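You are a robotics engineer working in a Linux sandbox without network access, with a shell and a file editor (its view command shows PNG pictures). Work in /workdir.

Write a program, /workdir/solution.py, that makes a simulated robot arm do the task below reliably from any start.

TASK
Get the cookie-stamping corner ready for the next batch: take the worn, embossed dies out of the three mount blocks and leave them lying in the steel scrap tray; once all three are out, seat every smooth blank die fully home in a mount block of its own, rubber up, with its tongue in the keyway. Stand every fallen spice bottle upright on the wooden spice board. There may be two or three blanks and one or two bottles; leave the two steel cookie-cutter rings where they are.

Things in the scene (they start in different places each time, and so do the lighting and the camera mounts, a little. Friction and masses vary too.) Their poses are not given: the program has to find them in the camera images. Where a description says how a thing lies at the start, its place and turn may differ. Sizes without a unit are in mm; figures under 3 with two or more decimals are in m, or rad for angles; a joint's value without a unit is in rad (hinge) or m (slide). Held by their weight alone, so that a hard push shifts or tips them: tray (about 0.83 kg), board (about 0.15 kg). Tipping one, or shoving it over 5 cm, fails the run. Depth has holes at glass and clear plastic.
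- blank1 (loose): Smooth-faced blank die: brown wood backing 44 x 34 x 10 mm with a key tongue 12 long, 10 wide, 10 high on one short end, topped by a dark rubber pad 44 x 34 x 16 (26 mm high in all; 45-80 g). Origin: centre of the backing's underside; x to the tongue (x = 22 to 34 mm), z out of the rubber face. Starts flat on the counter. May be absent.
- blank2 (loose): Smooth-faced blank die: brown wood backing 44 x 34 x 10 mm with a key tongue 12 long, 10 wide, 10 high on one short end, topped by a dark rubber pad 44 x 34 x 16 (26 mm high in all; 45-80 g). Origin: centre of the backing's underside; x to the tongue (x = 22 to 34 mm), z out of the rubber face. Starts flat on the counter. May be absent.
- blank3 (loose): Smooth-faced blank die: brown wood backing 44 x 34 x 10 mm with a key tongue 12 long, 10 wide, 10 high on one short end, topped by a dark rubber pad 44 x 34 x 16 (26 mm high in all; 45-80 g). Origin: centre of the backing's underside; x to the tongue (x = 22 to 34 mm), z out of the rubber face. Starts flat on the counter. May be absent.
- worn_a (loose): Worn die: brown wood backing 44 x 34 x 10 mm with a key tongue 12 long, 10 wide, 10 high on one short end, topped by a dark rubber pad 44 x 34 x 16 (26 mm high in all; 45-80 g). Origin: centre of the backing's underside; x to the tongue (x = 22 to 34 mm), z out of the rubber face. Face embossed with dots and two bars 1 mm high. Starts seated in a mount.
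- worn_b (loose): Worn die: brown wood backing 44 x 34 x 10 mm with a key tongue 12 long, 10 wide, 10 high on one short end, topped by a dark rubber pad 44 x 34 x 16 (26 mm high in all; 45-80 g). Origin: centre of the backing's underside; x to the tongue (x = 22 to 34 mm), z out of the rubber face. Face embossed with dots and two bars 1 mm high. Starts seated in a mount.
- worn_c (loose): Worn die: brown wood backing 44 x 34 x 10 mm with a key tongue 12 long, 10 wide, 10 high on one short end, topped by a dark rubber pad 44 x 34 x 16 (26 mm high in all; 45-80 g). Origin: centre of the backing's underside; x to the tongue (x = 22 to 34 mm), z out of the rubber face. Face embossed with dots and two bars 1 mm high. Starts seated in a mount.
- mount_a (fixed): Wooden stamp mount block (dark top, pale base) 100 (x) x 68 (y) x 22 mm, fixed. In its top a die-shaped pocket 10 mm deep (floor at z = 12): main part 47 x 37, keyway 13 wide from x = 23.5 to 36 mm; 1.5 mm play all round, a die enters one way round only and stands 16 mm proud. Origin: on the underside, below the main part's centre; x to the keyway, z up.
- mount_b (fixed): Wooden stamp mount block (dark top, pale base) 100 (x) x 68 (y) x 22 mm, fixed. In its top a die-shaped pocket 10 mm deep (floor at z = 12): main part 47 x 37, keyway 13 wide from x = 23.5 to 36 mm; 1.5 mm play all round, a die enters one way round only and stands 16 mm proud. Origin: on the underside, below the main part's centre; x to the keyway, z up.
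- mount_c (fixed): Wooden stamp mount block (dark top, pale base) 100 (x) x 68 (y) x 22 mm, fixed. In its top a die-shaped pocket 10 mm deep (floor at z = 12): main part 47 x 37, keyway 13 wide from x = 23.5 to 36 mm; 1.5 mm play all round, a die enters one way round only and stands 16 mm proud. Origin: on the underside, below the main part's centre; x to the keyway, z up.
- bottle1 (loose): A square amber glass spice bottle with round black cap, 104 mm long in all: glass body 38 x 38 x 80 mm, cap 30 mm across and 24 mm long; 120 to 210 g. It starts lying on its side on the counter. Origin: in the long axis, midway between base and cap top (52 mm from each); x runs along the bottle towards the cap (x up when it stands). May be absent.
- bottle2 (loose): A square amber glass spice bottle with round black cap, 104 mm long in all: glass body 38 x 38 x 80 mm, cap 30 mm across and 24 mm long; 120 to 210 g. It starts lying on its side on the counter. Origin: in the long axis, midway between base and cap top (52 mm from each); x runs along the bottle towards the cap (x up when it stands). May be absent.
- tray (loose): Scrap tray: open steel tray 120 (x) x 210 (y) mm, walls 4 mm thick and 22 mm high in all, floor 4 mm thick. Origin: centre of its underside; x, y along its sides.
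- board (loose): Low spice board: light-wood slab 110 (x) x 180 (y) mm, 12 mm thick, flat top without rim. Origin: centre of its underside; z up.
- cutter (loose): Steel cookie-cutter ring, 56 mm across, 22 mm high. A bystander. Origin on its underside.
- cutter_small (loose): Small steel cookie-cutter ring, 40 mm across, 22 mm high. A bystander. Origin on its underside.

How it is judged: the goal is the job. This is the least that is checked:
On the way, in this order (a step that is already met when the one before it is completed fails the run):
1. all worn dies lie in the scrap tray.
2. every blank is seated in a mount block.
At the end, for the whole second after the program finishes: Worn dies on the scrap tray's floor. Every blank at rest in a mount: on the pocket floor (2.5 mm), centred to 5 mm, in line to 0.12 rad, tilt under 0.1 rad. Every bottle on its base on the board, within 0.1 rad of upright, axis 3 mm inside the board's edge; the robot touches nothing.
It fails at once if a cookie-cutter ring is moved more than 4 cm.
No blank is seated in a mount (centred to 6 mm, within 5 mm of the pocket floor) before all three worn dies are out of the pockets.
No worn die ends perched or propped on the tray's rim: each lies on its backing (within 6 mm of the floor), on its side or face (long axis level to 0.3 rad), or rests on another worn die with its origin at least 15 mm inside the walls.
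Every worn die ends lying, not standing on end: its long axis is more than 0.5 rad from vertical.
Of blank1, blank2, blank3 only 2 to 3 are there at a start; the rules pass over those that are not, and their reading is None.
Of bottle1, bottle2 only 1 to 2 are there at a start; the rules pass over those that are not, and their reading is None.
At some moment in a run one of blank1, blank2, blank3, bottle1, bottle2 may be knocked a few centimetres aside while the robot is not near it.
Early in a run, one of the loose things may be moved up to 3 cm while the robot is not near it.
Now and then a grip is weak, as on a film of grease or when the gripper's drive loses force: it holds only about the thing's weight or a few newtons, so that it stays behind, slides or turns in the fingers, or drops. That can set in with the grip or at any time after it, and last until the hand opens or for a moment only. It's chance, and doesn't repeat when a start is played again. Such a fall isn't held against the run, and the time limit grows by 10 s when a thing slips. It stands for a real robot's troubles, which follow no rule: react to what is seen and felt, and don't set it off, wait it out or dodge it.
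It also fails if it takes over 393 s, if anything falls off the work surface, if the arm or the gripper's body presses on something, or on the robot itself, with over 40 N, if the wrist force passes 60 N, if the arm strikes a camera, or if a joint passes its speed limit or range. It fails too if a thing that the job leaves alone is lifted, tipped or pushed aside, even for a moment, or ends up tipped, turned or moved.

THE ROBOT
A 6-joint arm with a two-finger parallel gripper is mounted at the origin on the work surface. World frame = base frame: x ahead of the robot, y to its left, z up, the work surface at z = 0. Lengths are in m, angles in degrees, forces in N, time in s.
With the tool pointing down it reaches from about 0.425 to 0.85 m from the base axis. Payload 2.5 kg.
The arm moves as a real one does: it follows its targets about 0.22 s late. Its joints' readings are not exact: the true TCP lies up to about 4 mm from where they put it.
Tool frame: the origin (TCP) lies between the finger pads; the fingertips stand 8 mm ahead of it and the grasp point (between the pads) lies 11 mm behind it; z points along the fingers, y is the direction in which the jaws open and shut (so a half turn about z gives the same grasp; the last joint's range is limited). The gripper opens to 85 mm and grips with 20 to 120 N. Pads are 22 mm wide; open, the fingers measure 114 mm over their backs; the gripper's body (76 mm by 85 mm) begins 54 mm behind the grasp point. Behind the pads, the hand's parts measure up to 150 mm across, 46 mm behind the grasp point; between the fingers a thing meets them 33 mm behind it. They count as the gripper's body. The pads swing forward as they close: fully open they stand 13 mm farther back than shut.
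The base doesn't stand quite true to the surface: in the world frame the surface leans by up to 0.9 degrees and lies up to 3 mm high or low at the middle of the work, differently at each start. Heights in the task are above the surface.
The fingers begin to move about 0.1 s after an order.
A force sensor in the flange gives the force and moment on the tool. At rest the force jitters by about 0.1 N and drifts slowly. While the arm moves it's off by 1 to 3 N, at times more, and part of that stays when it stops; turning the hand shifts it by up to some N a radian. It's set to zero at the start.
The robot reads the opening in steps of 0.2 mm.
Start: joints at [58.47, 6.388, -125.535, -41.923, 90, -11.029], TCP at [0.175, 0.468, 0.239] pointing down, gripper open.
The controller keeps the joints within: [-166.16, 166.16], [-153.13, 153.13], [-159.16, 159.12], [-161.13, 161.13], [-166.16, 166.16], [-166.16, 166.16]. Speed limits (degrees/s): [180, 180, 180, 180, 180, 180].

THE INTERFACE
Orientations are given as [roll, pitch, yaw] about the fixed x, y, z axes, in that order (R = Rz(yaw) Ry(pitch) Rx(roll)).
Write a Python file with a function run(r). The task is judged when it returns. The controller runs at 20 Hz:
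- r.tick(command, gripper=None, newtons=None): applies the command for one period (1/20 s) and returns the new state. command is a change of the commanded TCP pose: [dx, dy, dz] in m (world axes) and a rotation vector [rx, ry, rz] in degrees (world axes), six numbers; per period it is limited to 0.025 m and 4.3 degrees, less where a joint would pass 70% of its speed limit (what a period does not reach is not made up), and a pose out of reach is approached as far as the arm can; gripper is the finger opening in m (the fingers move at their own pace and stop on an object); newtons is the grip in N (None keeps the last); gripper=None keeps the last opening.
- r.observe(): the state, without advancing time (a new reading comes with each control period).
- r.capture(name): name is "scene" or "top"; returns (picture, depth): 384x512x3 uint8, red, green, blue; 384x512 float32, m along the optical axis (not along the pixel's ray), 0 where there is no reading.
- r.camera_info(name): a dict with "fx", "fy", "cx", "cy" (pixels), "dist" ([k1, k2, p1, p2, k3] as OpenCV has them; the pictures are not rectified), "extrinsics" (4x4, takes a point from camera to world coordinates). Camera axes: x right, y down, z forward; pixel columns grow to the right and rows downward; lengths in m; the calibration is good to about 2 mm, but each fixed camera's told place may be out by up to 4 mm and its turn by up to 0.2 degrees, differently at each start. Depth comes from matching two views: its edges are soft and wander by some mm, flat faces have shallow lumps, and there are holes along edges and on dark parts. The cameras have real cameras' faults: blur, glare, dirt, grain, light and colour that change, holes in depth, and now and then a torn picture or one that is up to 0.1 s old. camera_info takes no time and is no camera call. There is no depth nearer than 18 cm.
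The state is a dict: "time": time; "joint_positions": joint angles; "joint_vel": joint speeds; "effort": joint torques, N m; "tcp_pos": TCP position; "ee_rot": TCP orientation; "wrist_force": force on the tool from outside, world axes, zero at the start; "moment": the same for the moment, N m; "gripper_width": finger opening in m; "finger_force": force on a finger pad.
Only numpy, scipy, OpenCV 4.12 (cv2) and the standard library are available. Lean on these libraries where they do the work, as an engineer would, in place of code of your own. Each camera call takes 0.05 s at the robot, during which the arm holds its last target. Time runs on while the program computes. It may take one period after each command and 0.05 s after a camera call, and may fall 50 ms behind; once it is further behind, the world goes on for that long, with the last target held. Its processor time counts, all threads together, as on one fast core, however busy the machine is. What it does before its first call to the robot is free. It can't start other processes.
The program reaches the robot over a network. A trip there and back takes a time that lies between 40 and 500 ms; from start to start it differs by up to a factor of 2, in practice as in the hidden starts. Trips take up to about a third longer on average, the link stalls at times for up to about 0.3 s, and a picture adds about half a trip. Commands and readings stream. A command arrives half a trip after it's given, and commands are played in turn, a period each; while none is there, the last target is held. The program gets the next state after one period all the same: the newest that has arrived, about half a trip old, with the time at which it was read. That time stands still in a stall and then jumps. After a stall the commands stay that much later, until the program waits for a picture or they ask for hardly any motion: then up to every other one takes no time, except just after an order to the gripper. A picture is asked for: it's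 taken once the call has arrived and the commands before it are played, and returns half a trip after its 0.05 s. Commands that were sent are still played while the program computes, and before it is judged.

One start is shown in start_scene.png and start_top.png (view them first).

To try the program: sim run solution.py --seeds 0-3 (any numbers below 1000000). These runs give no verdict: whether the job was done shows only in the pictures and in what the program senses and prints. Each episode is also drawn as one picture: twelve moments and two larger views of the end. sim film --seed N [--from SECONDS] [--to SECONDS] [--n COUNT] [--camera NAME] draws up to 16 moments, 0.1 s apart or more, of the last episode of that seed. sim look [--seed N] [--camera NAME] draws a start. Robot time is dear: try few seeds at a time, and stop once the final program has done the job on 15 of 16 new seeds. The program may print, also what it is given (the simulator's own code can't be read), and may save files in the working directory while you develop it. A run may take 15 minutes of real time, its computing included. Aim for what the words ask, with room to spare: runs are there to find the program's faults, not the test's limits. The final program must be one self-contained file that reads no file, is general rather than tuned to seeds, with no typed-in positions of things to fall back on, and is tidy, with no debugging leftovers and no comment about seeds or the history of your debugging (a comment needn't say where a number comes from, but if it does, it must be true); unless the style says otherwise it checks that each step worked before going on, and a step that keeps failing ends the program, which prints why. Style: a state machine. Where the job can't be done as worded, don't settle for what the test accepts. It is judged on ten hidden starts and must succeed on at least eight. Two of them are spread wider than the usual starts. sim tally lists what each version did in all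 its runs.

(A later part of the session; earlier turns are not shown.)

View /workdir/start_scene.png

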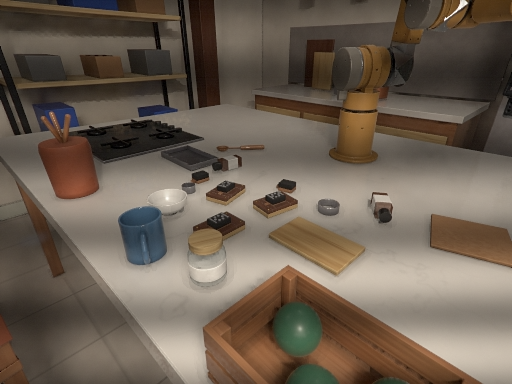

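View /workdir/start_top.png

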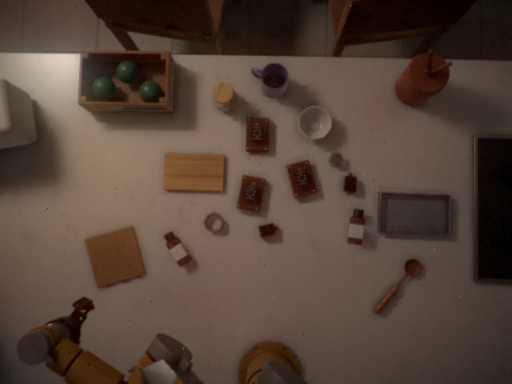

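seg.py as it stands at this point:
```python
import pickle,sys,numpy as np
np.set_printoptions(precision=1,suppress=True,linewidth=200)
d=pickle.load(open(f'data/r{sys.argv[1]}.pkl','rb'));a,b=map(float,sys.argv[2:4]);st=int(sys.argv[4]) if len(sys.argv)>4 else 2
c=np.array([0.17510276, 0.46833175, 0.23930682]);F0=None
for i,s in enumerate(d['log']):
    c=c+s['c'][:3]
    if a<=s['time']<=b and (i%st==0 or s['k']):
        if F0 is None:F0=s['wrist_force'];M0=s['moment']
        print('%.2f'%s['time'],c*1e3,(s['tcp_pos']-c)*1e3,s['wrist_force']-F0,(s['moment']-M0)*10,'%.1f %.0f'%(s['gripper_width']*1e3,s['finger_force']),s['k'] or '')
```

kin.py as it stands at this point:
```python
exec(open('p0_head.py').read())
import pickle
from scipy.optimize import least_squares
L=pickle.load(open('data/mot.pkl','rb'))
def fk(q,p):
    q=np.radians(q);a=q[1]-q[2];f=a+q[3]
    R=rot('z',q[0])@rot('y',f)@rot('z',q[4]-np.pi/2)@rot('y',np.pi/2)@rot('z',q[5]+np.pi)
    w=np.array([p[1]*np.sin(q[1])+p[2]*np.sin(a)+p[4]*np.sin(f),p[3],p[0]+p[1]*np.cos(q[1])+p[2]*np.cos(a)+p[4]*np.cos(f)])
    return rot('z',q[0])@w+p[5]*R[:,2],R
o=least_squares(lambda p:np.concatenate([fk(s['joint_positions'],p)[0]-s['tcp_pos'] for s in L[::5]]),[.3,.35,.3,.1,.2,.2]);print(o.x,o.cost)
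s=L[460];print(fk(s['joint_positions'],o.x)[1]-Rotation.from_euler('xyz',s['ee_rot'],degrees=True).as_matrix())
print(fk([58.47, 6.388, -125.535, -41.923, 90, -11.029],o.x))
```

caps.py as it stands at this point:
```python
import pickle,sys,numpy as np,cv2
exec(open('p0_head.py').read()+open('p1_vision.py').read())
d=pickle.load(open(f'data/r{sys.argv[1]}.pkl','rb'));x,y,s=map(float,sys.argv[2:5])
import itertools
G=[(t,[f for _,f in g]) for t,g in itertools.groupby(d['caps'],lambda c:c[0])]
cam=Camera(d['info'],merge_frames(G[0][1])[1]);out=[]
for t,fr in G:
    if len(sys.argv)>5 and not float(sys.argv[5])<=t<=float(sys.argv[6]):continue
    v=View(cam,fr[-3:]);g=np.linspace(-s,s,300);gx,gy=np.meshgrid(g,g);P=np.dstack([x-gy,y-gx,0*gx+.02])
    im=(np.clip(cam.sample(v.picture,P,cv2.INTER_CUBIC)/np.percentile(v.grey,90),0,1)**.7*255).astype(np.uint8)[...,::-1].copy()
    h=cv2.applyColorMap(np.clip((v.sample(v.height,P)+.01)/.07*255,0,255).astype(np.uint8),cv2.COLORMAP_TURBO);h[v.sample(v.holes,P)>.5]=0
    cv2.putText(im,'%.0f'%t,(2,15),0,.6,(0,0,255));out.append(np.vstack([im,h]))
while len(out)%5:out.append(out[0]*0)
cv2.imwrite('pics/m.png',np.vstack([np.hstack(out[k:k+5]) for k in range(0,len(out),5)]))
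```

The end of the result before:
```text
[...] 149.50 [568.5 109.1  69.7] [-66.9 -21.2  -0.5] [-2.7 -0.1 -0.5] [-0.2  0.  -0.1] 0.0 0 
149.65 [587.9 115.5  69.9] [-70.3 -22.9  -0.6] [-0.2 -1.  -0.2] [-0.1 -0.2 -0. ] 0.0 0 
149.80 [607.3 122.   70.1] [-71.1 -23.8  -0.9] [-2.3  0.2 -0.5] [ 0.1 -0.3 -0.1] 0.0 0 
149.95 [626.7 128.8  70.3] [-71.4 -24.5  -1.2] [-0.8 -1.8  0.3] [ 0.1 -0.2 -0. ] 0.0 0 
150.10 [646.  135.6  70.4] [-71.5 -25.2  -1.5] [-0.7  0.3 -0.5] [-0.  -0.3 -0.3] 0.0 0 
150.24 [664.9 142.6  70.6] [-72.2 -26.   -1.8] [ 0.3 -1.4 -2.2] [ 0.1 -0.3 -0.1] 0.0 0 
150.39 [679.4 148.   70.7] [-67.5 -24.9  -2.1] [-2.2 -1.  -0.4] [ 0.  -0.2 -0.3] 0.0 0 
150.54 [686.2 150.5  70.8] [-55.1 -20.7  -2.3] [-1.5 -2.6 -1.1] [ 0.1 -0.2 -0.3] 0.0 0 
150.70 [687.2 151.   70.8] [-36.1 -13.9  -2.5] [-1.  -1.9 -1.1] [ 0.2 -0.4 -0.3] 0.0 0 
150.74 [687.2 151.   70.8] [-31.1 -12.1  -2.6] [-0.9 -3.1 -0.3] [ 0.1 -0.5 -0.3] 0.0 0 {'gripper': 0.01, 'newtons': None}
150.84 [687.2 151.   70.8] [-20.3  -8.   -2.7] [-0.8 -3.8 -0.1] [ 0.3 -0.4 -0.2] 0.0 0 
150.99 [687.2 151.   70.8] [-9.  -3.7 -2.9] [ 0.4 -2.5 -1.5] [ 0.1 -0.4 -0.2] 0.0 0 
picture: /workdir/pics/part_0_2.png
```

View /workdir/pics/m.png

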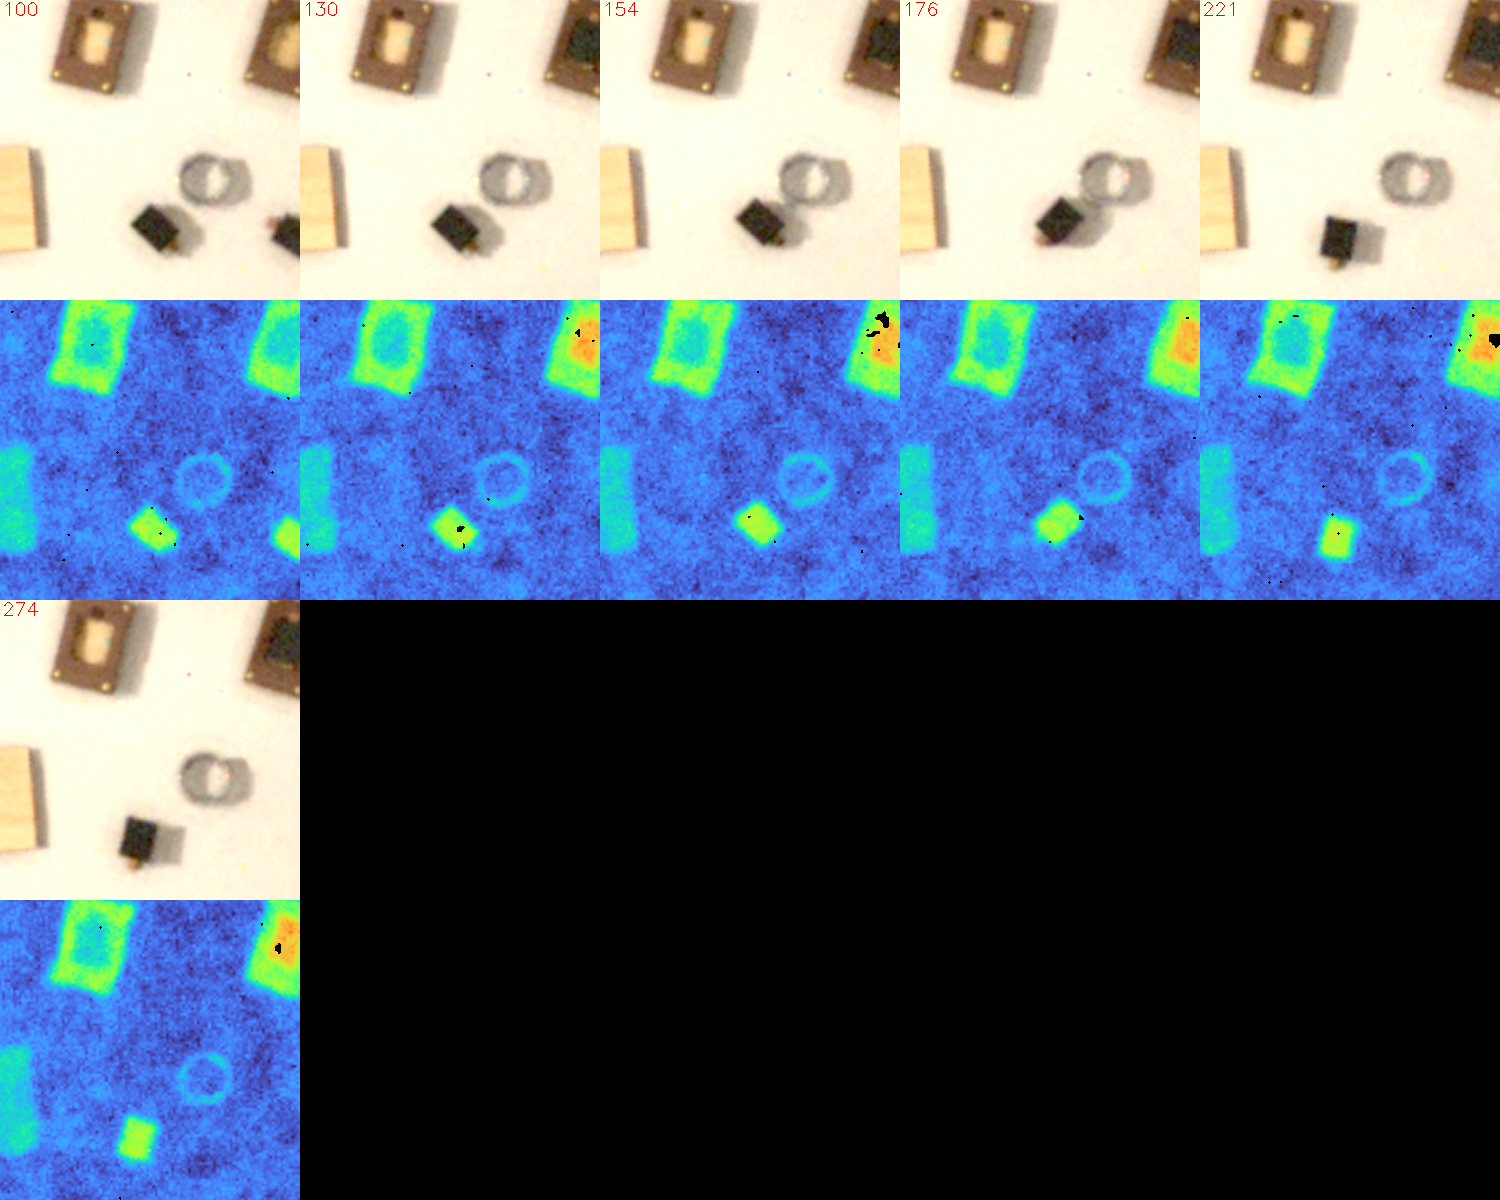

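```bash
cd /workdir; cat > t5.py <<'E'
import pickle,sys,glob,itertools
exec(open('p0_head.py').read()+open('p1_vision.py').read())
np.set_printoptions(precision=1,suppress=True,linewidth=200)
def cues(v,m,empty):
    z=20;red=v.picture[...,0];sc=10/np.percentile(red,80)
    def an(x):
        fl=np.median(np.vstack([v.patch(v.picture,m,x,y,22) for y in((11,18),(-18,-11))]),0)
        return np.linalg.norm(cv2.blur((v.patch(v.picture,m,x,(-5,5),z)-fl).reshape(9,9,3),(3,3)),axis=2).mean()*sc
    return [v.end_contrast(red,m,14 if empty else 22)*sc,an((27,35))-an((-35,-27)),-v.end_contrast(v.height,m,18)*1e3]
for f in glob.glob('data/r*.pkl'):
    d=pickle.load(open(f,'rb'))
    G=[[f for _,f in g] for t,g in itertools.groupby(d['caps'],lambda c:c[0])]
    cam=Camera(d['info'],merge_frames(G[0])[1]);V=[View(cam,g[-3:]) for g in G[:6]];M=V[0].find_mounts()
    for m in M:
        E=[cues(v,m,True) for v in V if v.die_in_pocket(m).max()<.003]
        print(f,np.array(cues(V[0],m,False)),'|',np.array(E).T.round(1).tolist())
for f in glob.glob('data/k*.pkl'):
    d=pickle.load(open(f,'rb'));cam=Camera(d['info']['top'],merge_frames(d['top'])[1]);v=View(cam,d['top'])
    print([np.array(cues(v,m,False))[:2] for m in v.find_mounts()])
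E
python3 t5.py; python3 seg.py 43356 27.5 31 3; python3 seg.py 43356 83 87 3
```

```text
data/r7425.pkl [ 2.   1.3 -1. ] | [[0.6000000238418579, 0.6000000238418579, 0.6000000238418579], [0.30000001192092896, 0.30000001192092896, 0.30000001192092896], [7.900000095367432, 5.599999904632568, 7.300000190734863]]
data/r7425.pkl [ 2.   1.3 -3.7] | [[0.6000000238418579, 0.699999988079071], [0.10000000149011612, 0.20000000298023224], [6.0, 4.300000190734863]]
data/r7425.pkl [1.8 0.2 1.2] | [[0.8999999761581421, 1.0, 1.0], [0.5, 0.5, 0.5], [10.0, 2.5, 5.599999904632568]]
data/r43356.pkl [1.6 1.4 1.6] | [[-0.30000001192092896, -0.4000000059604645, -0.20000000298023224], [0.800000011920929, 0.8999999761581421, 0.800000011920929], [1.5, 3.5, 4.099999904632568]]
data/r43356.pkl [2.  1.8 2.8] | [[-0.699999988079071, -0.800000011920929, -0.699999988079071], [1.5, 1.399999976158142, 1.399999976158142], [7.800000190734863, 5.900000095367432, 6.400000095367432]]
data/r43356.pkl [ 1.4  1.6 -3. ] | [[-0.4000000059604645, -0.4000000059604645, -0.4000000059604645, -0.30000001192092896, -0.30000001192092896], [0.800000011920929, 0.8999999761581421, 0.8999999761581421, 0.800000011920929, 0.800000011920929], [5.900000095367432, 4.800000190734863, 8.300000190734863, 2.5999999046325684, 9.600000381469727]]
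data/r60779.pkl [ 0.7  0.5 -0.3] | [[0.10000000149011612, 0.10000000149011612], [1.0, 1.0], [7.199999809265137, 6.599999904632568]]
data/r60779.pkl [ 1.1  1.  -2.2] | [[-0.4000000059604645, -0.30000001192092896], [0.5, 0.6000000238418579], [4.400000095367432, 2.4000000953674316]]
data/r60779.pkl [1.  1.3 0.4] | [[-0.30000001192092896, -0.30000001192092896, -0.30000001192092896, -0.30000001192092896, -0.30000001192092896], [0.6000000238418579, 0.6000000238418579, 0.6000000238418579, 0.5, 0.6000000238418579], [7.699999809265137, 6.599999904632568, 5.099999904632568, 4.199999809265137, 4.0]]
data/r11811.pkl [0.8 0.5 1.6] | [[0.5, 0.4000000059604645, 0.4000000059604645], [0.20000000298023224, 0.20000000298023224, 0.20000000298023224], [6.099999904632568, 4.900000095367432, 7.900000095367432]]
data/r11811.pkl [ 2.1  2.1 -1.8] | [[0.6000000238418579, 0.699999988079071, 0.6000000238418579], [0.6000000238418579, 0.6000000238418579, 0.6000000238418579], [6.199999809265137, 3.5, 5.0]]
data/r11811.pkl [1.5 0.5 2.6] | [[0.800000011920929, 0.699999988079071, 0.800000011920929, 0.800000011920929, 0.800000011920929], [0.699999988079071, 0.699999988079071, 0.699999988079071, 0.800000011920929, 0.6000000238418579], [3.5, 8.199999809265137, 4.699999809265137, 6.199999809265137, 8.199999809265137]]
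data/r47648.pkl [2.1 1.8 0.2] | [[-1.2000000476837158, -1.399999976158142, -1.399999976158142], [1.899999976158142, 2.0, 1.7999999523162842], [3.700000047683716, 4.800000190734863, 1.5]]
data/r47648.pkl [1.3 0.9 1.2] | [[-0.800000011920929, -0.800000011920929, -0.699999988079071, -0.699999988079071, -0.699999988079071], [1.100000023841858, 0.699999988079071, 1.0, 0.8999999761581421, 1.0], [10.300000190734863, 11.0, 7.0, 8.699999809265137, 6.599999904632568]]
data/r47648.pkl [ 2.4  1.6 -3.3] | [[-0.20000000298023224, 0.0], [0.699999988079071, 0.800000011920929], [4.0, 7.300000190734863]]
[array([1.7, 1.3], dtype=float32), array([1.9, 1.7], dtype=float32), array([1.5, 1.7], dtype=float32)]
[array([1.3, 0.7], dtype=float32), array([1.9, 2.3], dtype=float32), array([2.4, 2.9], dtype=float32)]
[array([2.7, 1.5], dtype=float32), array([2.4, 1.6], dtype=float32), array([2.5, 1.6], dtype=float32)]
[array([2.4, 1.6], dtype=float32), array([2. , 1.8], dtype=float32), array([1.3, 1. ], dtype=float32)]
[array([2.1, 1. ], dtype=float32), array([1.6, 1.3], dtype=float32), array([1.9, 1.6], dtype=float32)]
[array([2.8, 2.7], dtype=float32), array([2. , 1.9], dtype=float32), array([1.3, 0.8], dtype=float32)]
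[array([0.7, 0.6], dtype=float32), array([1.1, 1. ], dtype=float32), array([1.1, 1.3], dtype=float32)]
[array([1.1, 1.2], dtype=float32), array([1.4, 1.4], dtype=float32), array([2.4, 1.5], dtype=float32)]
[array([1.1, 0.6], dtype=float32), array([0. , 0.2], dtype=float32), array([0.9, 0.5], dtype=float32)]
[array([1.8, 1.9], dtype=float32), array([1.3, 0.9], dtype=float32), array([1.3, 1.2], dtype=float32)]
[array([3.2, 1.6], dtype=float32), array([2.1, 1.5], dtype=float32), array([2. , 2.4], dtype=float32)]
[array([1.1, 0.8], dtype=float32), array([1.3, 1.2], dtype=float32), array([1. , 0.7], dtype=float32)]
27.52 [572.4 386.2  41.3] [0. 0. 3.] [0. 0. 0.] [0. 0. 0.] 31.6 59 
27.67 [572.4 386.2  40.2] [0. 0. 3.] [ 0.1  0.3 -0.6] [-0.2  0.   0. ] 31.6 59 
27.82 [572.4 386.2  39.2] [0. 0. 3.] [ 0.2 -0.5 -0.1] [-0.1 -0.   0.1] 31.6 59 
27.97 [572.4 386.2  38.1] [ 0. -0.  3.] [-0.2  0.1 -0.1] [-0.2  0.   0. ] 31.6 59 
28.12 [572.3 386.2  37. ] [ 0. -0.  3.] [-0.3 -0.1 -1. ] [-0.3  0.  -0. ] 31.6 59 
28.27 [572.3 386.2  35.9] [0. 0. 3.] [ 0.7 -0.1 -1.3] [-0.3 -0.1 -0. ] 31.6 59 
28.42 [572.3 386.2  34.8] [ 0. -0.  3.] [ 0.7 -0.6 -0.2] [-0.4  0.   0.1] 31.6 59 
28.57 [572.3 386.2  33.8] [ 0. -0.  3.] [-0.2 -0.9 -0.3] [-0.5  0.1  0.1] 31.6 59 
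28.72 [572.3 386.2  32.7] [ 0. -0.  3.] [-0.3 -1.  -0.5] [-0.3 -0.  -0. ] 31.6 59 
28.87 [572.3 386.2  31.6] [ 0. -0.  3.] [-0.1 -0.5 -0.6] [-0.3 -0.   0.1] 31.6 59 
29.02 [572.3 386.2  30.5] [ 0. -0.  3.] [ 0.2  0.5 -0.8] [-0.  0. -0.] 31.6 59 
29.17 [572.3 386.2  29.4] [ 0. -0.  3.] [ 0.1  0.6 -0.8] [-0.1  0.  -0. ] 31.6 59 
29.32 [572.3 386.2  28.4] [-0.   0.1  3. ] [ 0.3 -0.6 -1.3] [-0.  -0.2  0.1] 31.6 59 
29.47 [572.3 386.2  27.3] [-0.1  0.1  3. ] [ 0.3  0.4 -1.3] [-0. -0. -0.] 31.6 59 
29.62 [572.2 386.2  26.6] [0.5 0.4 3.4] [-1.6  0.1  1.7] [-0.8  1.4 -0.2] 31.6 60 
29.77 [572.3 386.2  30.3] [ 1.1  0.7 -0.3] [-2.  -1.2  6.3] [-1.9  3.5 -0.1] 31.6 60 
29.92 [572.3 386.2  30.3] [ 1.8  1.1 -0.3] [-2.1 -1.4  9. ] [-2.8  4.6 -0.1] 31.6 61 
29.97 [572.3 386.2  30.3] [ 1.9  1.1 -0.4] [-2.4 -1.6  9.6] [-2.9  4.6 -0. ] 31.6 61 {'gripper': 0.04062, 'newtons': None}
30.07 [572.3 386.2  30.3] [ 2.   1.1 -0.3] [-1.8 -1.   9.1] [-2.2  3.4  0. ] 31.6 61 
30.22 [572.3 386.2  30.3] [ 1.4  0.8 -0.3] [1.  0.6 1.7] [ 0.5 -1.4 -0.2] 31.6 60 
30.37 [572.3 386.2  30.5] [-0.5 -0.1 -1.9] [ 0.3  1.  -2.1] [ 0.1 -0.1 -0. ] 40.6 0 
30.52 [572.4 386.2  39.3] [-0.2  0.1 -9.5] [ 0.   0.7 -1.3] [ 0.2 -0.1 -0.1] 40.6 0 
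30.67 [572.4 386.2  48. ] [ -0.2   0.1 -17.9] [ 0.2  1.1 -1.5] [ 0.3 -0.2 -0. ] 40.6 0 
30.82 [572.5 386.2  50. ] [ -0.8  -0.2 -17.4] [ 0.6 -0.  -0.8] [-0.1 -0.2  0. ] 40.6 0 
30.97 [572.6 386.2  63.3] [  0.1   0.3 -20.8] [-0.2  0.3 -1.6] [-0.2  0.1 -0.1] 40.6 0 
83.08 [571.7 343.9  44.1] [0. 0. 3.] [0. 0. 0.] [0. 0. 0.] 32.1 60 
83.23 [571.7 343.9  43. ] [0. 0. 3.] [-0.1 -0.7  0.3] [-0.2  0.2 -0.1] 32.1 60 
83.38 [571.6 343.9  41.9] [ 0.  -0.   3.1] [ 0.3 -0.6 -0.2] [-0.1 -0.  -0.2] 32.1 60 
83.53 [571.6 343.9  40.8] [ 0.  -0.   3.1] [ 0.5 -0.4  0.3] [-0.   0.1 -0.1] 32.1 60 
83.68 [571.6 343.9  39.8] [ 0.  -0.   3.1] [-0.2 -0.5 -0.1] [ 0.1  0.1 -0.2] 32.1 60 
83.83 [571.6 343.9  38.7] [ 0.  -0.   3.1] [-0.3 -0.  -0.5] [ 0.   0.2 -0. ] 32.1 60 
83.98 [571.6 343.9  37.6] [ 0.  -0.   3.1] [-0.7  0.1 -0.1] [ 0.   0.3 -0.2] 32.1 60 
84.13 [571.6 343.9  36.5] [ 0.  -0.   3.1] [ 0.  -0.1  0.2] [ 0.   0.1 -0.2] 32.1 60 
84.28 [571.6 343.9  35.4] [ 0.  -0.   3.1] [ 0.4 -0.5  0.7] [-0.2  0.  -0. ] 32.1 60 
84.43 [571.6 343.9  34.4] [ 0.  -0.   3.1] [ 0.4 -0.3  0. ] [-0.1  0.1 -0.1] 32.1 60 
84.58 [571.6 343.9  33.3] [ 0.  -0.   3.1] [ 0.4 -0.1  0.2] [-0.2 -0.  -0.1] 32.1 60 
84.73 [571.5 343.9  32.2] [ 0.  -0.   3.1] [-0.1 -0.1  1.5] [-0.   0.1 -0. ] 32.1 60 
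84.88 [571.5 343.9  31.1] [ 0.  -0.   3.1] [ 0.4 -0.2  0.8] [-0.   0.1 -0.2] 32.1 60 
85.03 [571.5 343.9  30. ] [ 0.  -0.   3.1] [-0.1  0.2  0.5] [ 0.1  0.1 -0.2] 32.1 60 
85.18 [571.5 343.9  29. ] [ 0.  -0.   3.1] [-0.2 -0.2 -0.1] [-0.   0.2 -0.2] 32.1 60 
85.33 [571.5 343.9  27.9] [0.3 0.1 3.5] [-0.3 -0.   1.9] [-0.1  1.  -0.2] 32.1 60 
85.48 [571.5 343.9  27.3] [0.9 0.4 3.9] [-1.2 -1.3  5.9] [-0.   2.6  0.3] 32.1 63 
85.63 [571.5 343.9  31.4] [ 1.5  0.8 -0.4] [-1.8 -2.2  9.7] [-0.3  3.9  0.5] 32.1 65 
85.78 [571.5 343.9  31.4] [ 2.1  1.1 -0.5] [-2.3 -1.5 12.1] [-0.   4.8  0.5] 32.1 66 {'gripper': 0.04113000000000001, 'newtons': None}
85.93 [571.5 343.9  31.4] [ 2.1  1.2 -0.4] [-0.7 -0.5  7.6] [1.2 0.9 0. ] 32.1 64 
86.08 [571.5 343.9  31.4] [ 1.1  0.6 -0.5] [ 1.  -0.3  1.8] [-0.8 -0.4 -0.1] 35.7 1 
86.23 [571.6 343.9  33.4] [-0.2  0.2 -3. ] [ 0.5 -0.3  0.7] [ 0.3 -0.4 -0.2] 41.1 0 
86.38 [571.7 343.9  44. ] [ -0.4   0.1 -13.3] [-0.1 -0.4  0.6] [-0.1  0.1 -0. ] 41.1 0 
86.53 [571.7 343.9  49.4] [ -0.5   0.  -18.1] [0.6 0.  0.4] [ 0.1 -0.1 -0. ] 41.1 0 
86.68 [571.8 343.9  54.1] [ -0.7  -0.1 -17.9] [-0.2 -1.3 -0.6] [ 0.1  0.1 -0.1] 41.1 0 
86.83 [571.9 343.9  71.6] [  0.3   0.4 -25.6] [ 0.3 -0.1  0.3] [ 0.1 -0.  -0.2] 41.1 0 
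86.98 [572.  344.   81.1] [ -0.5   0.  -31.8] [-0.4 -0.5 -0.1] [-0.2  0.   0. ] 41.1 0
```

```bash
cd /workdir; python3 seg.py 43356 73.5 81 3 | grep -v "newtons': 20"; sim film --seed 4 --from 73 --to 87 --n 12
```

```text
73.58 [626.6 184.5  33.7] [ 2.5  0.  -0.3] [0. 0. 0.] [0. 0. 0.] 0.0 10 {'gripper': 0.048, 'newtons': None}
73.63 [626.6 184.5  33.7] [ 2.5  0.  -0.3] [ 0.  -0.2  0.1] [-0.2  0.4 -0.1] 0.0 10 
73.78 [626.6 184.5  33.7] [ 2.2  0.  -0.4] [ 17.5   3.3 -12.7] [  7.  -32.8   0.5] 0.0 1 
73.93 [626.6 184.5  33.7] [ 0.2 -0.3 -1.6] [ 18.7   4.1 -15.4] [  7.2 -36.3   0.6] 14.6 0 
74.08 [626.6 184.5  33.7] [ 0.2 -0.3 -0.6] [ 19.5   3.9 -15.8] [  7.4 -36.5   0.7] 37.1 0 
74.23 [627.  184.5  33.7] [-0.2 -0.4 -0.2] [ 18.9   4.  -15.4] [  7.4 -36.5   0.6] 47.9 0 
74.38 [634.9 184.4  33.3] [-8.2 -0.3  0.3] [ 18.7   4.1 -15.5] [  7.4 -36.4   0.5] 47.9 0 
74.53 [643.5 184.3  32.9] [-16.8  -0.2   0.8] [ 18.7   3.4 -15.6] [  7.4 -36.4   0.6] 47.9 0 
74.68 [652.1 184.   32.5] [-20.7   0.7   2.8] [ 19.2   4.4 -15.3] [  7.3 -36.6   0.6] 47.9 0 
74.83 [660.  183.8  32.1] [-22.    1.5   1.8] [ 18.3   3.7 -15.2] [  7.3 -36.2   0.7] 47.9 0 
74.98 [660.4 183.8  32.1] [-14.1   0.9   0.8] [ 18.5   4.  -16.6] [  7.3 -36.3   0.5] 47.9 0 
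75.13 [660.4 183.8  32.1] [-5.8  0.3  0.2] [ 18.6   2.5 -15.5] [  7.2 -36.5   0.5] 47.9 0 
75.28 [660.4 183.8  32.1] [-1.5  0.  -0.1] [ 18.9   3.8 -15.7] [  7.3 -36.5   0.5] 47.9 0 
75.43 [660.4 183.8  32.1] [-0.5  0.  -0.1] [ 18.8   3.3 -15.9] [  7.2 -36.4   0.7] 47.9 0 
75.58 [660.4 183.8  32.1] [-0.2  0.  -0. ] [ 19.3   3.7 -15.6] [  7.3 -36.4   0.5] 47.9 0 
75.73 [660.4 184.9  32.1] [-0.1 -1.1  0. ] [ 19.    3.5 -15.6] [  7.2 -36.4   0.6] 47.9 0 
75.88 [660.4 185.9  32.1] [-0.1 -2.1  0. ] [ 18.8   3.4 -16. ] [  7.2 -36.4   0.5] 47.9 0 
76.03 [660.4 187.   32.1] [-0.  -3.2 -0. ] [ 19.3   3.5 -16. ] [  7.3 -36.4   0.5] 47.9 0 
76.18 [660.5 187.9  32.1] [ 0.2 -3.8  0. ] [ 18.8   3.6 -16. ] [  7.  -36.5   0.7] 47.9 0 
76.33 [660.5 188.8  32.1] [ 0.1 -3.2  0. ] [ 19.3   3.6 -15.8] [  7.3 -36.4   0.5] 47.9 0 
76.48 [660.5 189.9  32.1] [-0.  -2.9  0. ] [ 18.4   3.8 -15.6] [  7.2 -36.3   0.6] 47.9 0 
76.63 [660.5 191.   32.1] [-0.1 -3.  -0. ] [ 18.8   3.4 -15.8] [  7.2 -36.2   0.5] 47.9 0 
76.78 [660.6 192.   32.1] [-0.1 -3.1 -0. ] [ 18.5   3.5 -15.6] [  7.1 -36.3   0.6] 47.9 0 
76.93 [660.6 193.1  32.1] [-0.1 -3.1 -0. ] [ 18.6   3.9 -16. ] [  7.2 -36.3   0.5] 47.9 0 
77.08 [660.6 194.2  32.1] [-0.1 -3.2 -0. ] [ 17.9   3.5 -16.3] [  6.9 -36.    0.5] 47.9 0 
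77.23 [660.6 195.3  32.1] [-0.1 -3.3 -0. ] [ 17.8   1.9 -15.8] [  4.7 -35.6   0.5] 47.9 1 
77.38 [660.5 191.7  32.1] [ 0.1  0.3 -0.1] [ 15.   -0.9 -13.7] [ -1.9 -30.1  -0. ] 47.9 2 
77.53 [660.4 186.   32.1] [ 0.2  6.1 -0.2] [ 12.7  -3.7 -11.1] [ -8.  -25.5  -0.5] 47.9 4 
77.68 [660.4 183.5  32.1] [ 0.3  8.6 -0.2] [ 11.5  -5.2 -10.2] [-10.7 -23.3  -0.7] 47.9 4 
77.83 [660.4 183.5  32.1] [ 0.3  8.4 -0.3] [ 18.8   2.3 -14.8] [  5.  -37.1   0.8] 47.9 1 
77.98 [660.4 183.5  32.1] [-1.   3.6 -1.8] [ 19.3   3.2 -15.8] [  6.9 -36.5   0.6] 47.9 0 
78.13 [660.4 183.5  32.1] [-0.2  1.4 -0.5] [ 19.1   3.3 -16.3] [  7.3 -36.6   0.6] 47.9 0 
78.28 [660.4 183.5  32.1] [-0.2  0.6 -0.2] [ 19.3   4.2 -16.1] [  7.4 -36.8   0.6] 47.9 0 
78.73 [660.4 183.5  32.1] [-0.  0. -0.] [ 19.4   4.  -16.6] [  7.5 -36.7   0.6] 43.4 0 {'gripper': 0.0, 'newtons': 60}
78.88 [660.4 183.5  32.1] [-0.  0.  0.] [ 19.5   3.8 -16.2] [  7.2 -36.5   0.6] 35.9 0 
79.03 [660.4 183.5  32.1] [0.1 0.1 0.4] [ 16.    3.7 -12.6] [  6.4 -29.4   0.9] 32.1 59 
79.18 [660.4 183.5  32.1] [0.1 0.1 0.4] [ 16.1   3.7 -12. ] [  6.5 -29.6   0.8] 32.1 59 
79.33 [660.4 183.5  36.6] [ 0.   0.1 -4.1] [ 16.    3.4 -11.9] [  6.4 -29.8   0.9] 32.1 59 
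79.48 [660.5 183.5  42.6] [ -0.    0.1 -10.1] [ 15.9   3.2 -11.9] [  6.5 -29.7   0.8] 32.1 59 
79.63 [660.5 183.5  47.1] [ -0.2  -0.1 -13.9] [ 19.5   3.3 -16.5] [  7.2 -36.4   0.6] 32.1 59 
79.78 [660.6 183.5  51.7] [ -0.1  -0.1 -13.7] [ 18.5   3.5 -16. ] [  7.2 -34.8   0.9] 32.1 59 
79.93 [660.7 183.6  68.8] [  0.1  -0.1 -24.9] [ 19.2   3.3 -17.1] [  7.4 -36.7   0.6] 32.1 60 
80.08 [660.8 183.6  78.2] [ -0.2  -0.2 -30.8] [ 18.7   4.4 -17.3] [  7.5 -36.5   0.6] 32.1 60 
80.23 [660.5 184.3  78.4] [ -0.6  -1.  -22.8] [ 18.1   3.4 -16.2] [  7.1 -36.3   0.7] 32.1 60 
80.38 [656.6 194.2  78.4] [  5.2 -10.6  -6.8] [ 17.8   3.8 -16.1] [  7.4 -36.4   0.5] 32.1 60 
80.53 [645.1 220.8  78.4] [ 16.2 -37.3  -1.2] [ 18.2   3.6 -16.4] [  7.1 -36.2   0.6] 32.1 60 
80.68 [625.4 260.3  78.5] [ 34.1 -74.7  -1.1] [ 19.7   2.9 -16.8] [  6.6 -36.7   0.6] 32.1 60 
80.83 [602.  300.4  78.7] [  51.2 -100.3   -1.4] [ 17.4   2.7 -17.4] [  6.6 -36.8   0.6] 32.1 60 
80.98 [582.8 329.   78.8] [ 57.6 -99.2  -0.8] [ 19.    3.2 -16.1] [  6.8 -36.8   0.6] 32.1 60 
picture: /workdir/pics/part_1_4.png
```

View /workdir/pics/part_1_4.png

```bash
cd /workdir; python3 seg.py 43356 20.3 25 2 | grep -v "newtons': 20";  python3 seg.py 43356 79.3 80.2 1; python3 seg.py 43356 71.5 73.7 2
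```

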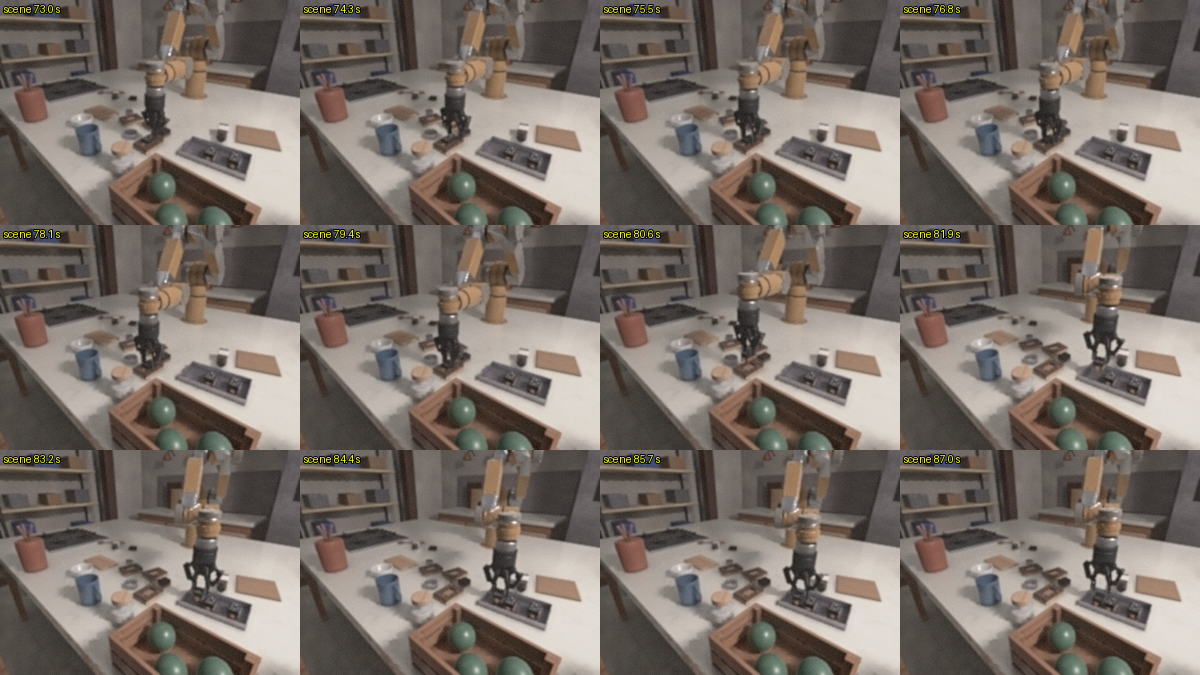

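```text
20.37 [527.2 114.7  33.9] [-0.7 -3.  -0. ] [0. 0. 0.] [0. 0. 0.] 66.0 0 
20.47 [527.3 115.4  33.9] [-0.7 -3.  -0. ] [-0.2  0.9  0.8] [-0.   0.1 -0.2] 66.0 0 
20.57 [527.5 116.1  33.9] [-0.8 -3.6 -0.1] [-1.4 -2.2  1.6] [-5.4  3.3 -0.7] 66.0 2 
20.67 [526.6 112.2  33.9] [ 0.1  0.3 -0.2] [-3.4 -4.4  3.4] [-10.6   7.2  -1.1] 66.0 3 
20.77 [526.2 110.1  33.9] [ 0.6  2.5 -0.2] [-5.1 -6.4  4.2] [-14.2  10.2  -1.4] 66.0 4 
20.87 [524.3 101.4  33.9] [ 2.6 11.2 -0.3] [-5.9 -8.3  5.8] [-17.7  12.6  -1.9] 66.0 5 
20.97 [522.9  95.7  33.9] [ 4.  16.9 -0.4] [-6.9 -8.2  6.2] [-17.9  13.7  -2.2] 66.0 5 
21.07 [522.9  95.4  33.9] [ 4.  17.  -0.4] [-3.1 -3.2  4. ] [-8.2  5.2 -1. ] 66.0 2 
21.17 [522.9  95.4  33.9] [ 3.  15.2 -0.7] [-1.2  1.5  0.5] [ 1.1  0.  -0.4] 66.0 0 
21.27 [522.9  95.4  33.9] [ 1.   8.2 -1.4] [-1.   1.1  0.4] [ 0.2  0.2 -0.2] 66.0 0 
21.37 [522.9  95.4  33.9] [ 0.3  3.4 -0.9] [-0.1  1.3  0. ] [ 0.4 -0.2 -0.2] 66.0 0 
21.47 [522.9  95.4  33.9] [ 0.1  1.4 -0.5] [0.3 0.8 0.4] [ 0.5 -0.2 -0.2] 66.0 0 
21.57 [522.9  95.4  33.9] [ 0.1  0.7 -0.2] [-0.5  1.3  0.3] [ 0.6 -0.1 -0.3] 66.0 0 
21.67 [522.9  95.4  33.9] [ 0.   0.4 -0.1] [-0.4  1.4  0.5] [ 0.7 -0.1 -0.2] 66.0 0 
22.52 [522.9  95.4  33.9] [-0.  0. -0.] [0.2 1.5 0.6] [ 0.6 -0.  -0.4] 41.1 0 {'gripper': 0.0, 'newtons': 60}
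22.57 [522.9  95.4  33.9] [-0.  0. -0.] [0.1 1.5 0.4] [ 0.7 -0.  -0.3] 38.6 0 
22.67 [522.9  95.4  33.9] [0.1 0.  0.1] [-0.3  1.7  1.4] [ 0.7  1.2 -0.5] 33.8 8 
22.77 [522.9  95.4  33.9] [0.1 0.  0.4] [-3.2  1.7  4.6] [ 1.   6.6 -0.8] 32.1 59 
22.87 [522.9  95.4  33.9] [0.1 0.  0.4] [-3.   1.7  5. ] [ 0.9  6.1 -0.7] 32.1 59 
22.97 [522.9  95.4  34.5] [ 0.1  0.  -0.2] [-2.6  1.3  4.7] [ 0.9  6.1 -0.9] 32.1 59 
23.07 [522.9  95.4  38.5] [ 0.1  0.  -4.1] [-2.6  1.3  4.3] [ 0.8  5.9 -0.8] 32.1 59 
23.17 [522.9  95.4  42.4] [ 0.   0.  -8.1] [-2.9  1.3  4.4] [ 0.8  6.  -0.8] 32.1 59 
23.27 [523.   95.5  46.4] [ -0.1  -0.1 -12.2] [-0.   0.8  0.6] [ 0.4  0.2 -0.2] 33.8 6 
23.37 [523.   95.5  48.9] [  0.1  -0.1 -13.3] [-0.3  0.  -0.9] [ 0.3  0.  -0.2] 33.8 5 
23.47 [523.   95.5  50.7] [  0.1  -0.  -12.1] [-0.3  0.5 -0.7] [ 0.4 -0.1 -0.2] 33.8 4 
23.57 [523.1  95.5  60. ] [  0.   -0.1 -17.8] [ 0.3  0.  -1.3] [ 0.3  0.  -0.1] 31.6 59 
23.67 [523.2  95.5  71.9] [  0.   -0.1 -26. ] [-1.5 -0.1 -1.2] [ 0.5  0.8 -0.2] 31.6 59 
23.77 [523.3  95.5  77.2] [ -0.1  -0.1 -28.9] [ 0.   0.1 -0.7] [ 0.3 -0.1 -0.2] 31.6 59 
23.87 [523.3  95.6  77.4] [ -0.9  -0.2 -25.9] [ 0.2  0.5 -1.2] [ 0.5  0.2 -0.2] 31.6 59 
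23.97 [524.1  97.3  77.4] [ -1.4  -1.9 -17.5] [-0.4  0.  -1.9] [ 0.6 -0.  -0.2] 31.6 59 
24.07 [527.1 103.7  77.3] [-3.2 -8.2 -7.4] [1.2 0.4 0.5] [ 0.4 -0.  -0.1] 31.6 59 
24.17 [532.7 116.6  77.3] [ -8.7 -21.1  -2. ] [ 0.1  0.8 -0.3] [ 0.3  0.1 -0.4] 31.6 59 
24.27 [540.7 136.5  77.1] [-17.2 -41.1  -0.8] [ 0.1  0.  -0.6] [ 0.2 -0.2 -0.2] 31.6 59 
24.37 [549.6 162.6  77. ] [-26.2 -65.   -1.1] [-0.8  0.5 -1.1] [ 0.2  0.6 -0.2] 31.6 59 
24.47 [557.9 192.1  76.9] [-30.2 -87.8   0.9] [ 0.9 -0.7 -1.1] [-0.2 -0.1 -0. ] 31.6 59 
24.57 [564.7 222.9  76.7] [ -31.6 -106.1    0.8] [-0.6  1.2 -0.8] [-0.3  0.3 -0.1] 31.6 59 
24.67 [569.9 254.6  76.6] [ -29.5 -119.2    0.5] [-0.7  1.1 -1.9] [-0.1  0.2 -0.2] 31.6 59 
24.77 [573.3 287.1  76.5] [ -24.6 -127.8    0.3] [ 2.4 -0.8  0.5] [ 0.  -0.2 -0.1] 31.6 59 
24.87 [574.9 319.4  76.5] [ -18.2 -132.4    0.1] [-0.6 -0.6  0.5] [ 0.2 -0.1 -0.2] 31.6 59 
24.97 [574.8 347.5  76.4] [ -11.5 -130.7   -0.2] [-0.9 -1.9 -1.5] [ 0.1 -0.  -0.1] 31.6 59 
79.33 [660.4 183.5  36.6] [ 0.   0.1 -4.1] [0. 0. 0.] [0. 0. 0.] 32.1 59 
79.38 [660.4 183.5  38.6] [ 0.   0.1 -6.1] [-0.2  0.   0. ] [0.2 0.2 0.1] 32.1 59 
79.43 [660.5 183.5  40.6] [-0.   0.1 -8.1] [ 0.2  0.2 -0.6] [0.1 0.2 0. ] 32.1 59 
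79.48 [660.5 183.5  42.6] [ -0.    0.1 -10.1] [-0.1 -0.2  0. ] [ 0.1  0.1 -0. ] 32.1 59 
79.53 [660.5 183.5  44.6] [ -0.    0.1 -12. ] [ 0.9  0.3 -0.9] [ 0.3 -1.5 -0. ] 32.1 59 
79.58 [660.5 183.5  46.5] [ -0.1   0.  -14. ] [ 3.8  0.5 -4.7] [ 0.9 -6.8 -0.3] 32.1 59 
79.63 [660.5 183.5  47.1] [ -0.2  -0.1 -13.9] [ 3.5 -0.1 -4.5] [ 0.8 -6.7 -0.2] 32.1 59 
79.68 [660.5 183.5  47.2] [ -0.1  -0.2 -12.7] [ 3.2 -0.8 -4.9] [ 0.7 -5.6  0. ] 32.1 59 
79.73 [660.5 183.5  48.5] [ -0.1  -0.2 -12.4] [ 2.4 -0.9 -5. ] [ 0.6 -5.9 -0.2] 32.1 59 
79.78 [660.6 183.5  51.7] [ -0.1  -0.1 -13.7] [ 2.5  0.1 -4.1] [ 0.8 -5.1 -0. ] 32.1 59 
79.83 [660.6 183.6  56.6] [ -0.1  -0.1 -16.8] [ 2.  -0.2 -5.4] [ 0.6 -4.8 -0.1] 32.1 59 
79.88 [660.7 183.6  62.7] [ -0.1  -0.1 -20.9] [ 2.3 -0.5 -5.4] [ 0.9 -5.1 -0.2] 32.1 59 
79.93 [660.7 183.6  68.8] [  0.1  -0.1 -24.9] [ 3.2 -0.1 -5.2] [ 1.  -6.9 -0.3] 32.1 60 
79.98 [660.8 183.6  73.8] [  0.5  -0.1 -28. ] [ 3.7  0.1 -4.5] [ 0.9 -6.9 -0.3] 32.1 60 
80.03 [660.8 183.6  76.9] [  0.4  -0.1 -30.1] [ 3.5  0.8 -4.7] [ 1.1 -6.9 -0.3] 32.1 60 
80.08 [660.8 183.6  78.2] [ -0.2  -0.2 -30.8] [ 2.8  1.  -5.3] [ 1.1 -6.8 -0.3] 32.1 60 
80.13 [660.8 183.6  78.4] [ -0.8  -0.3 -29.8] [ 2.3  1.8 -5.9] [ 1.  -6.6 -0.3] 32.1 60 
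80.18 [660.8 183.7  78.4] [ -1.   -0.4 -27.1] [ 2.9  0.9 -5.3] [ 0.9 -6.7 -0.3] 32.1 60 
71.53 [623.3 184.6  33.8] [-2.2  0.   0.1] [0. 0. 0.] [0. 0. 0.] 0.0 0 
71.63 [624.  184.5  33.7] [-2.7  0.1  0.1] [-0.4  0.2  0.2] [0.1 0.1 0.1] 0.0 0 
71.73 [624.3 184.5  33.7] [-2.4  0.2  0.4] [-0.8  0.4  0.8] [0.2 0.1 0.1] 0.0 0 
71.83 [624.6 184.5  33.7] [-1.8  0.3  0.6] [-1.3  0.4  1.5] [0.2 0.2 0. ] 0.0 0 
71.93 [625.  184.5  33.7] [-1.9  0.4  0.3] [-1.1  0.5  1.4] [ 0.2  0.3 -0. ] 0.0 0 
72.03 [625.5 184.5  33.7] [-1.7  0.4  0.2] [-0.9  0.5  1.2] [ 0.   0.2 -0.1] 0.0 0 
72.13 [625.9 184.5  33.7] [-1.8  0.5  0.1] [-1.5  1.4  1.5] [ 0.4  0.2 -0. ] 0.0 0 
72.23 [626.3 184.5  33.7] [-1.9  0.6  0.1] [-1.5  1.   1. ] [ 0.4  0.2 -0. ] 0.0 0 
72.33 [626.8 184.5  33.7] [-1.9  0.5  0. ] [-0.9  0.3  1.2] [ 0.1  0.2 -0. ] 0.0 0 
72.43 [627.2 184.5  33.7] [-1.8  0.3  0. ] [-1.  -0.2  0.6] [0.1 0.2 0.1] 0.0 0 
72.53 [627.6 184.5  33.7] [-1.8  0.1  0. ] [-0.6  0.6  0.6] [0.1 0.  0. ] 0.0 0 
72.63 [628.  184.5  33.7] [-1.8  0.1  0. ] [-0.6  1.1  1. ] [0.3 0.1 0. ] 0.0 0 
72.73 [628.5 184.4  33.7] [-1.8  0.   0. ] [-0.3  0.3  1. ] [ 0.1 -0.1  0.1] 0.0 0 
72.83 [628.9 184.4  33.7] [-1.8  0.   0. ] [-0.7  0.1  1.1] [0.1 0.1 0. ] 0.0 0 
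72.93 [629.3 184.4  33.7] [-1.8  0.   0. ] [-0.7  0.1  1.2] [-0.   0.1  0. ] 0.0 0 
73.03 [629.8 184.4  33.7] [-1.8  0.  -0. ] [-0.5 -0.2  0.7] [-0.   0.3  0.2] 0.0 0 
73.13 [630.2 184.4  33.7] [-1.8  0.  -0. ] [-0.4  0.1  1.2] [-0.1  0.4  0.1] 0.0 0 
73.23 [630.6 184.4  33.7] [-1.8  0.  -0. ] [-2.1  0.   2.4] [-0.5  3.6  0.1] 0.0 1 
73.33 [630.9 184.4  33.7] [-2.   0.  -0.1] [-7.  -0.8  6. ] [-2.5 13.6 -0.1] 0.0 4 
73.43 [628.3 184.4  33.7] [ 0.7  0.  -0.2] [-11.8  -2.1  10.4] [-4.4 23.  -0.3] 0.0 6 
73.53 [626.6 184.5  33.7] [ 2.4  0.  -0.2] [-16.9  -3.   14.1] [-6.3 32.1 -0.6] 0.0 8 
73.58 [626.6 184.5  33.7] [ 2.5  0.  -0.3] [-19.4  -2.9  16. ] [-7.  36.4 -0.6] 0.0 10 {'gripper': 0.048, 'newtons': None}
73.63 [626.6 184.5  33.7] [ 2.5  0.  -0.3] [-19.4  -3.1  16. ] [-7.2 36.8 -0.6] 0.0 10
```

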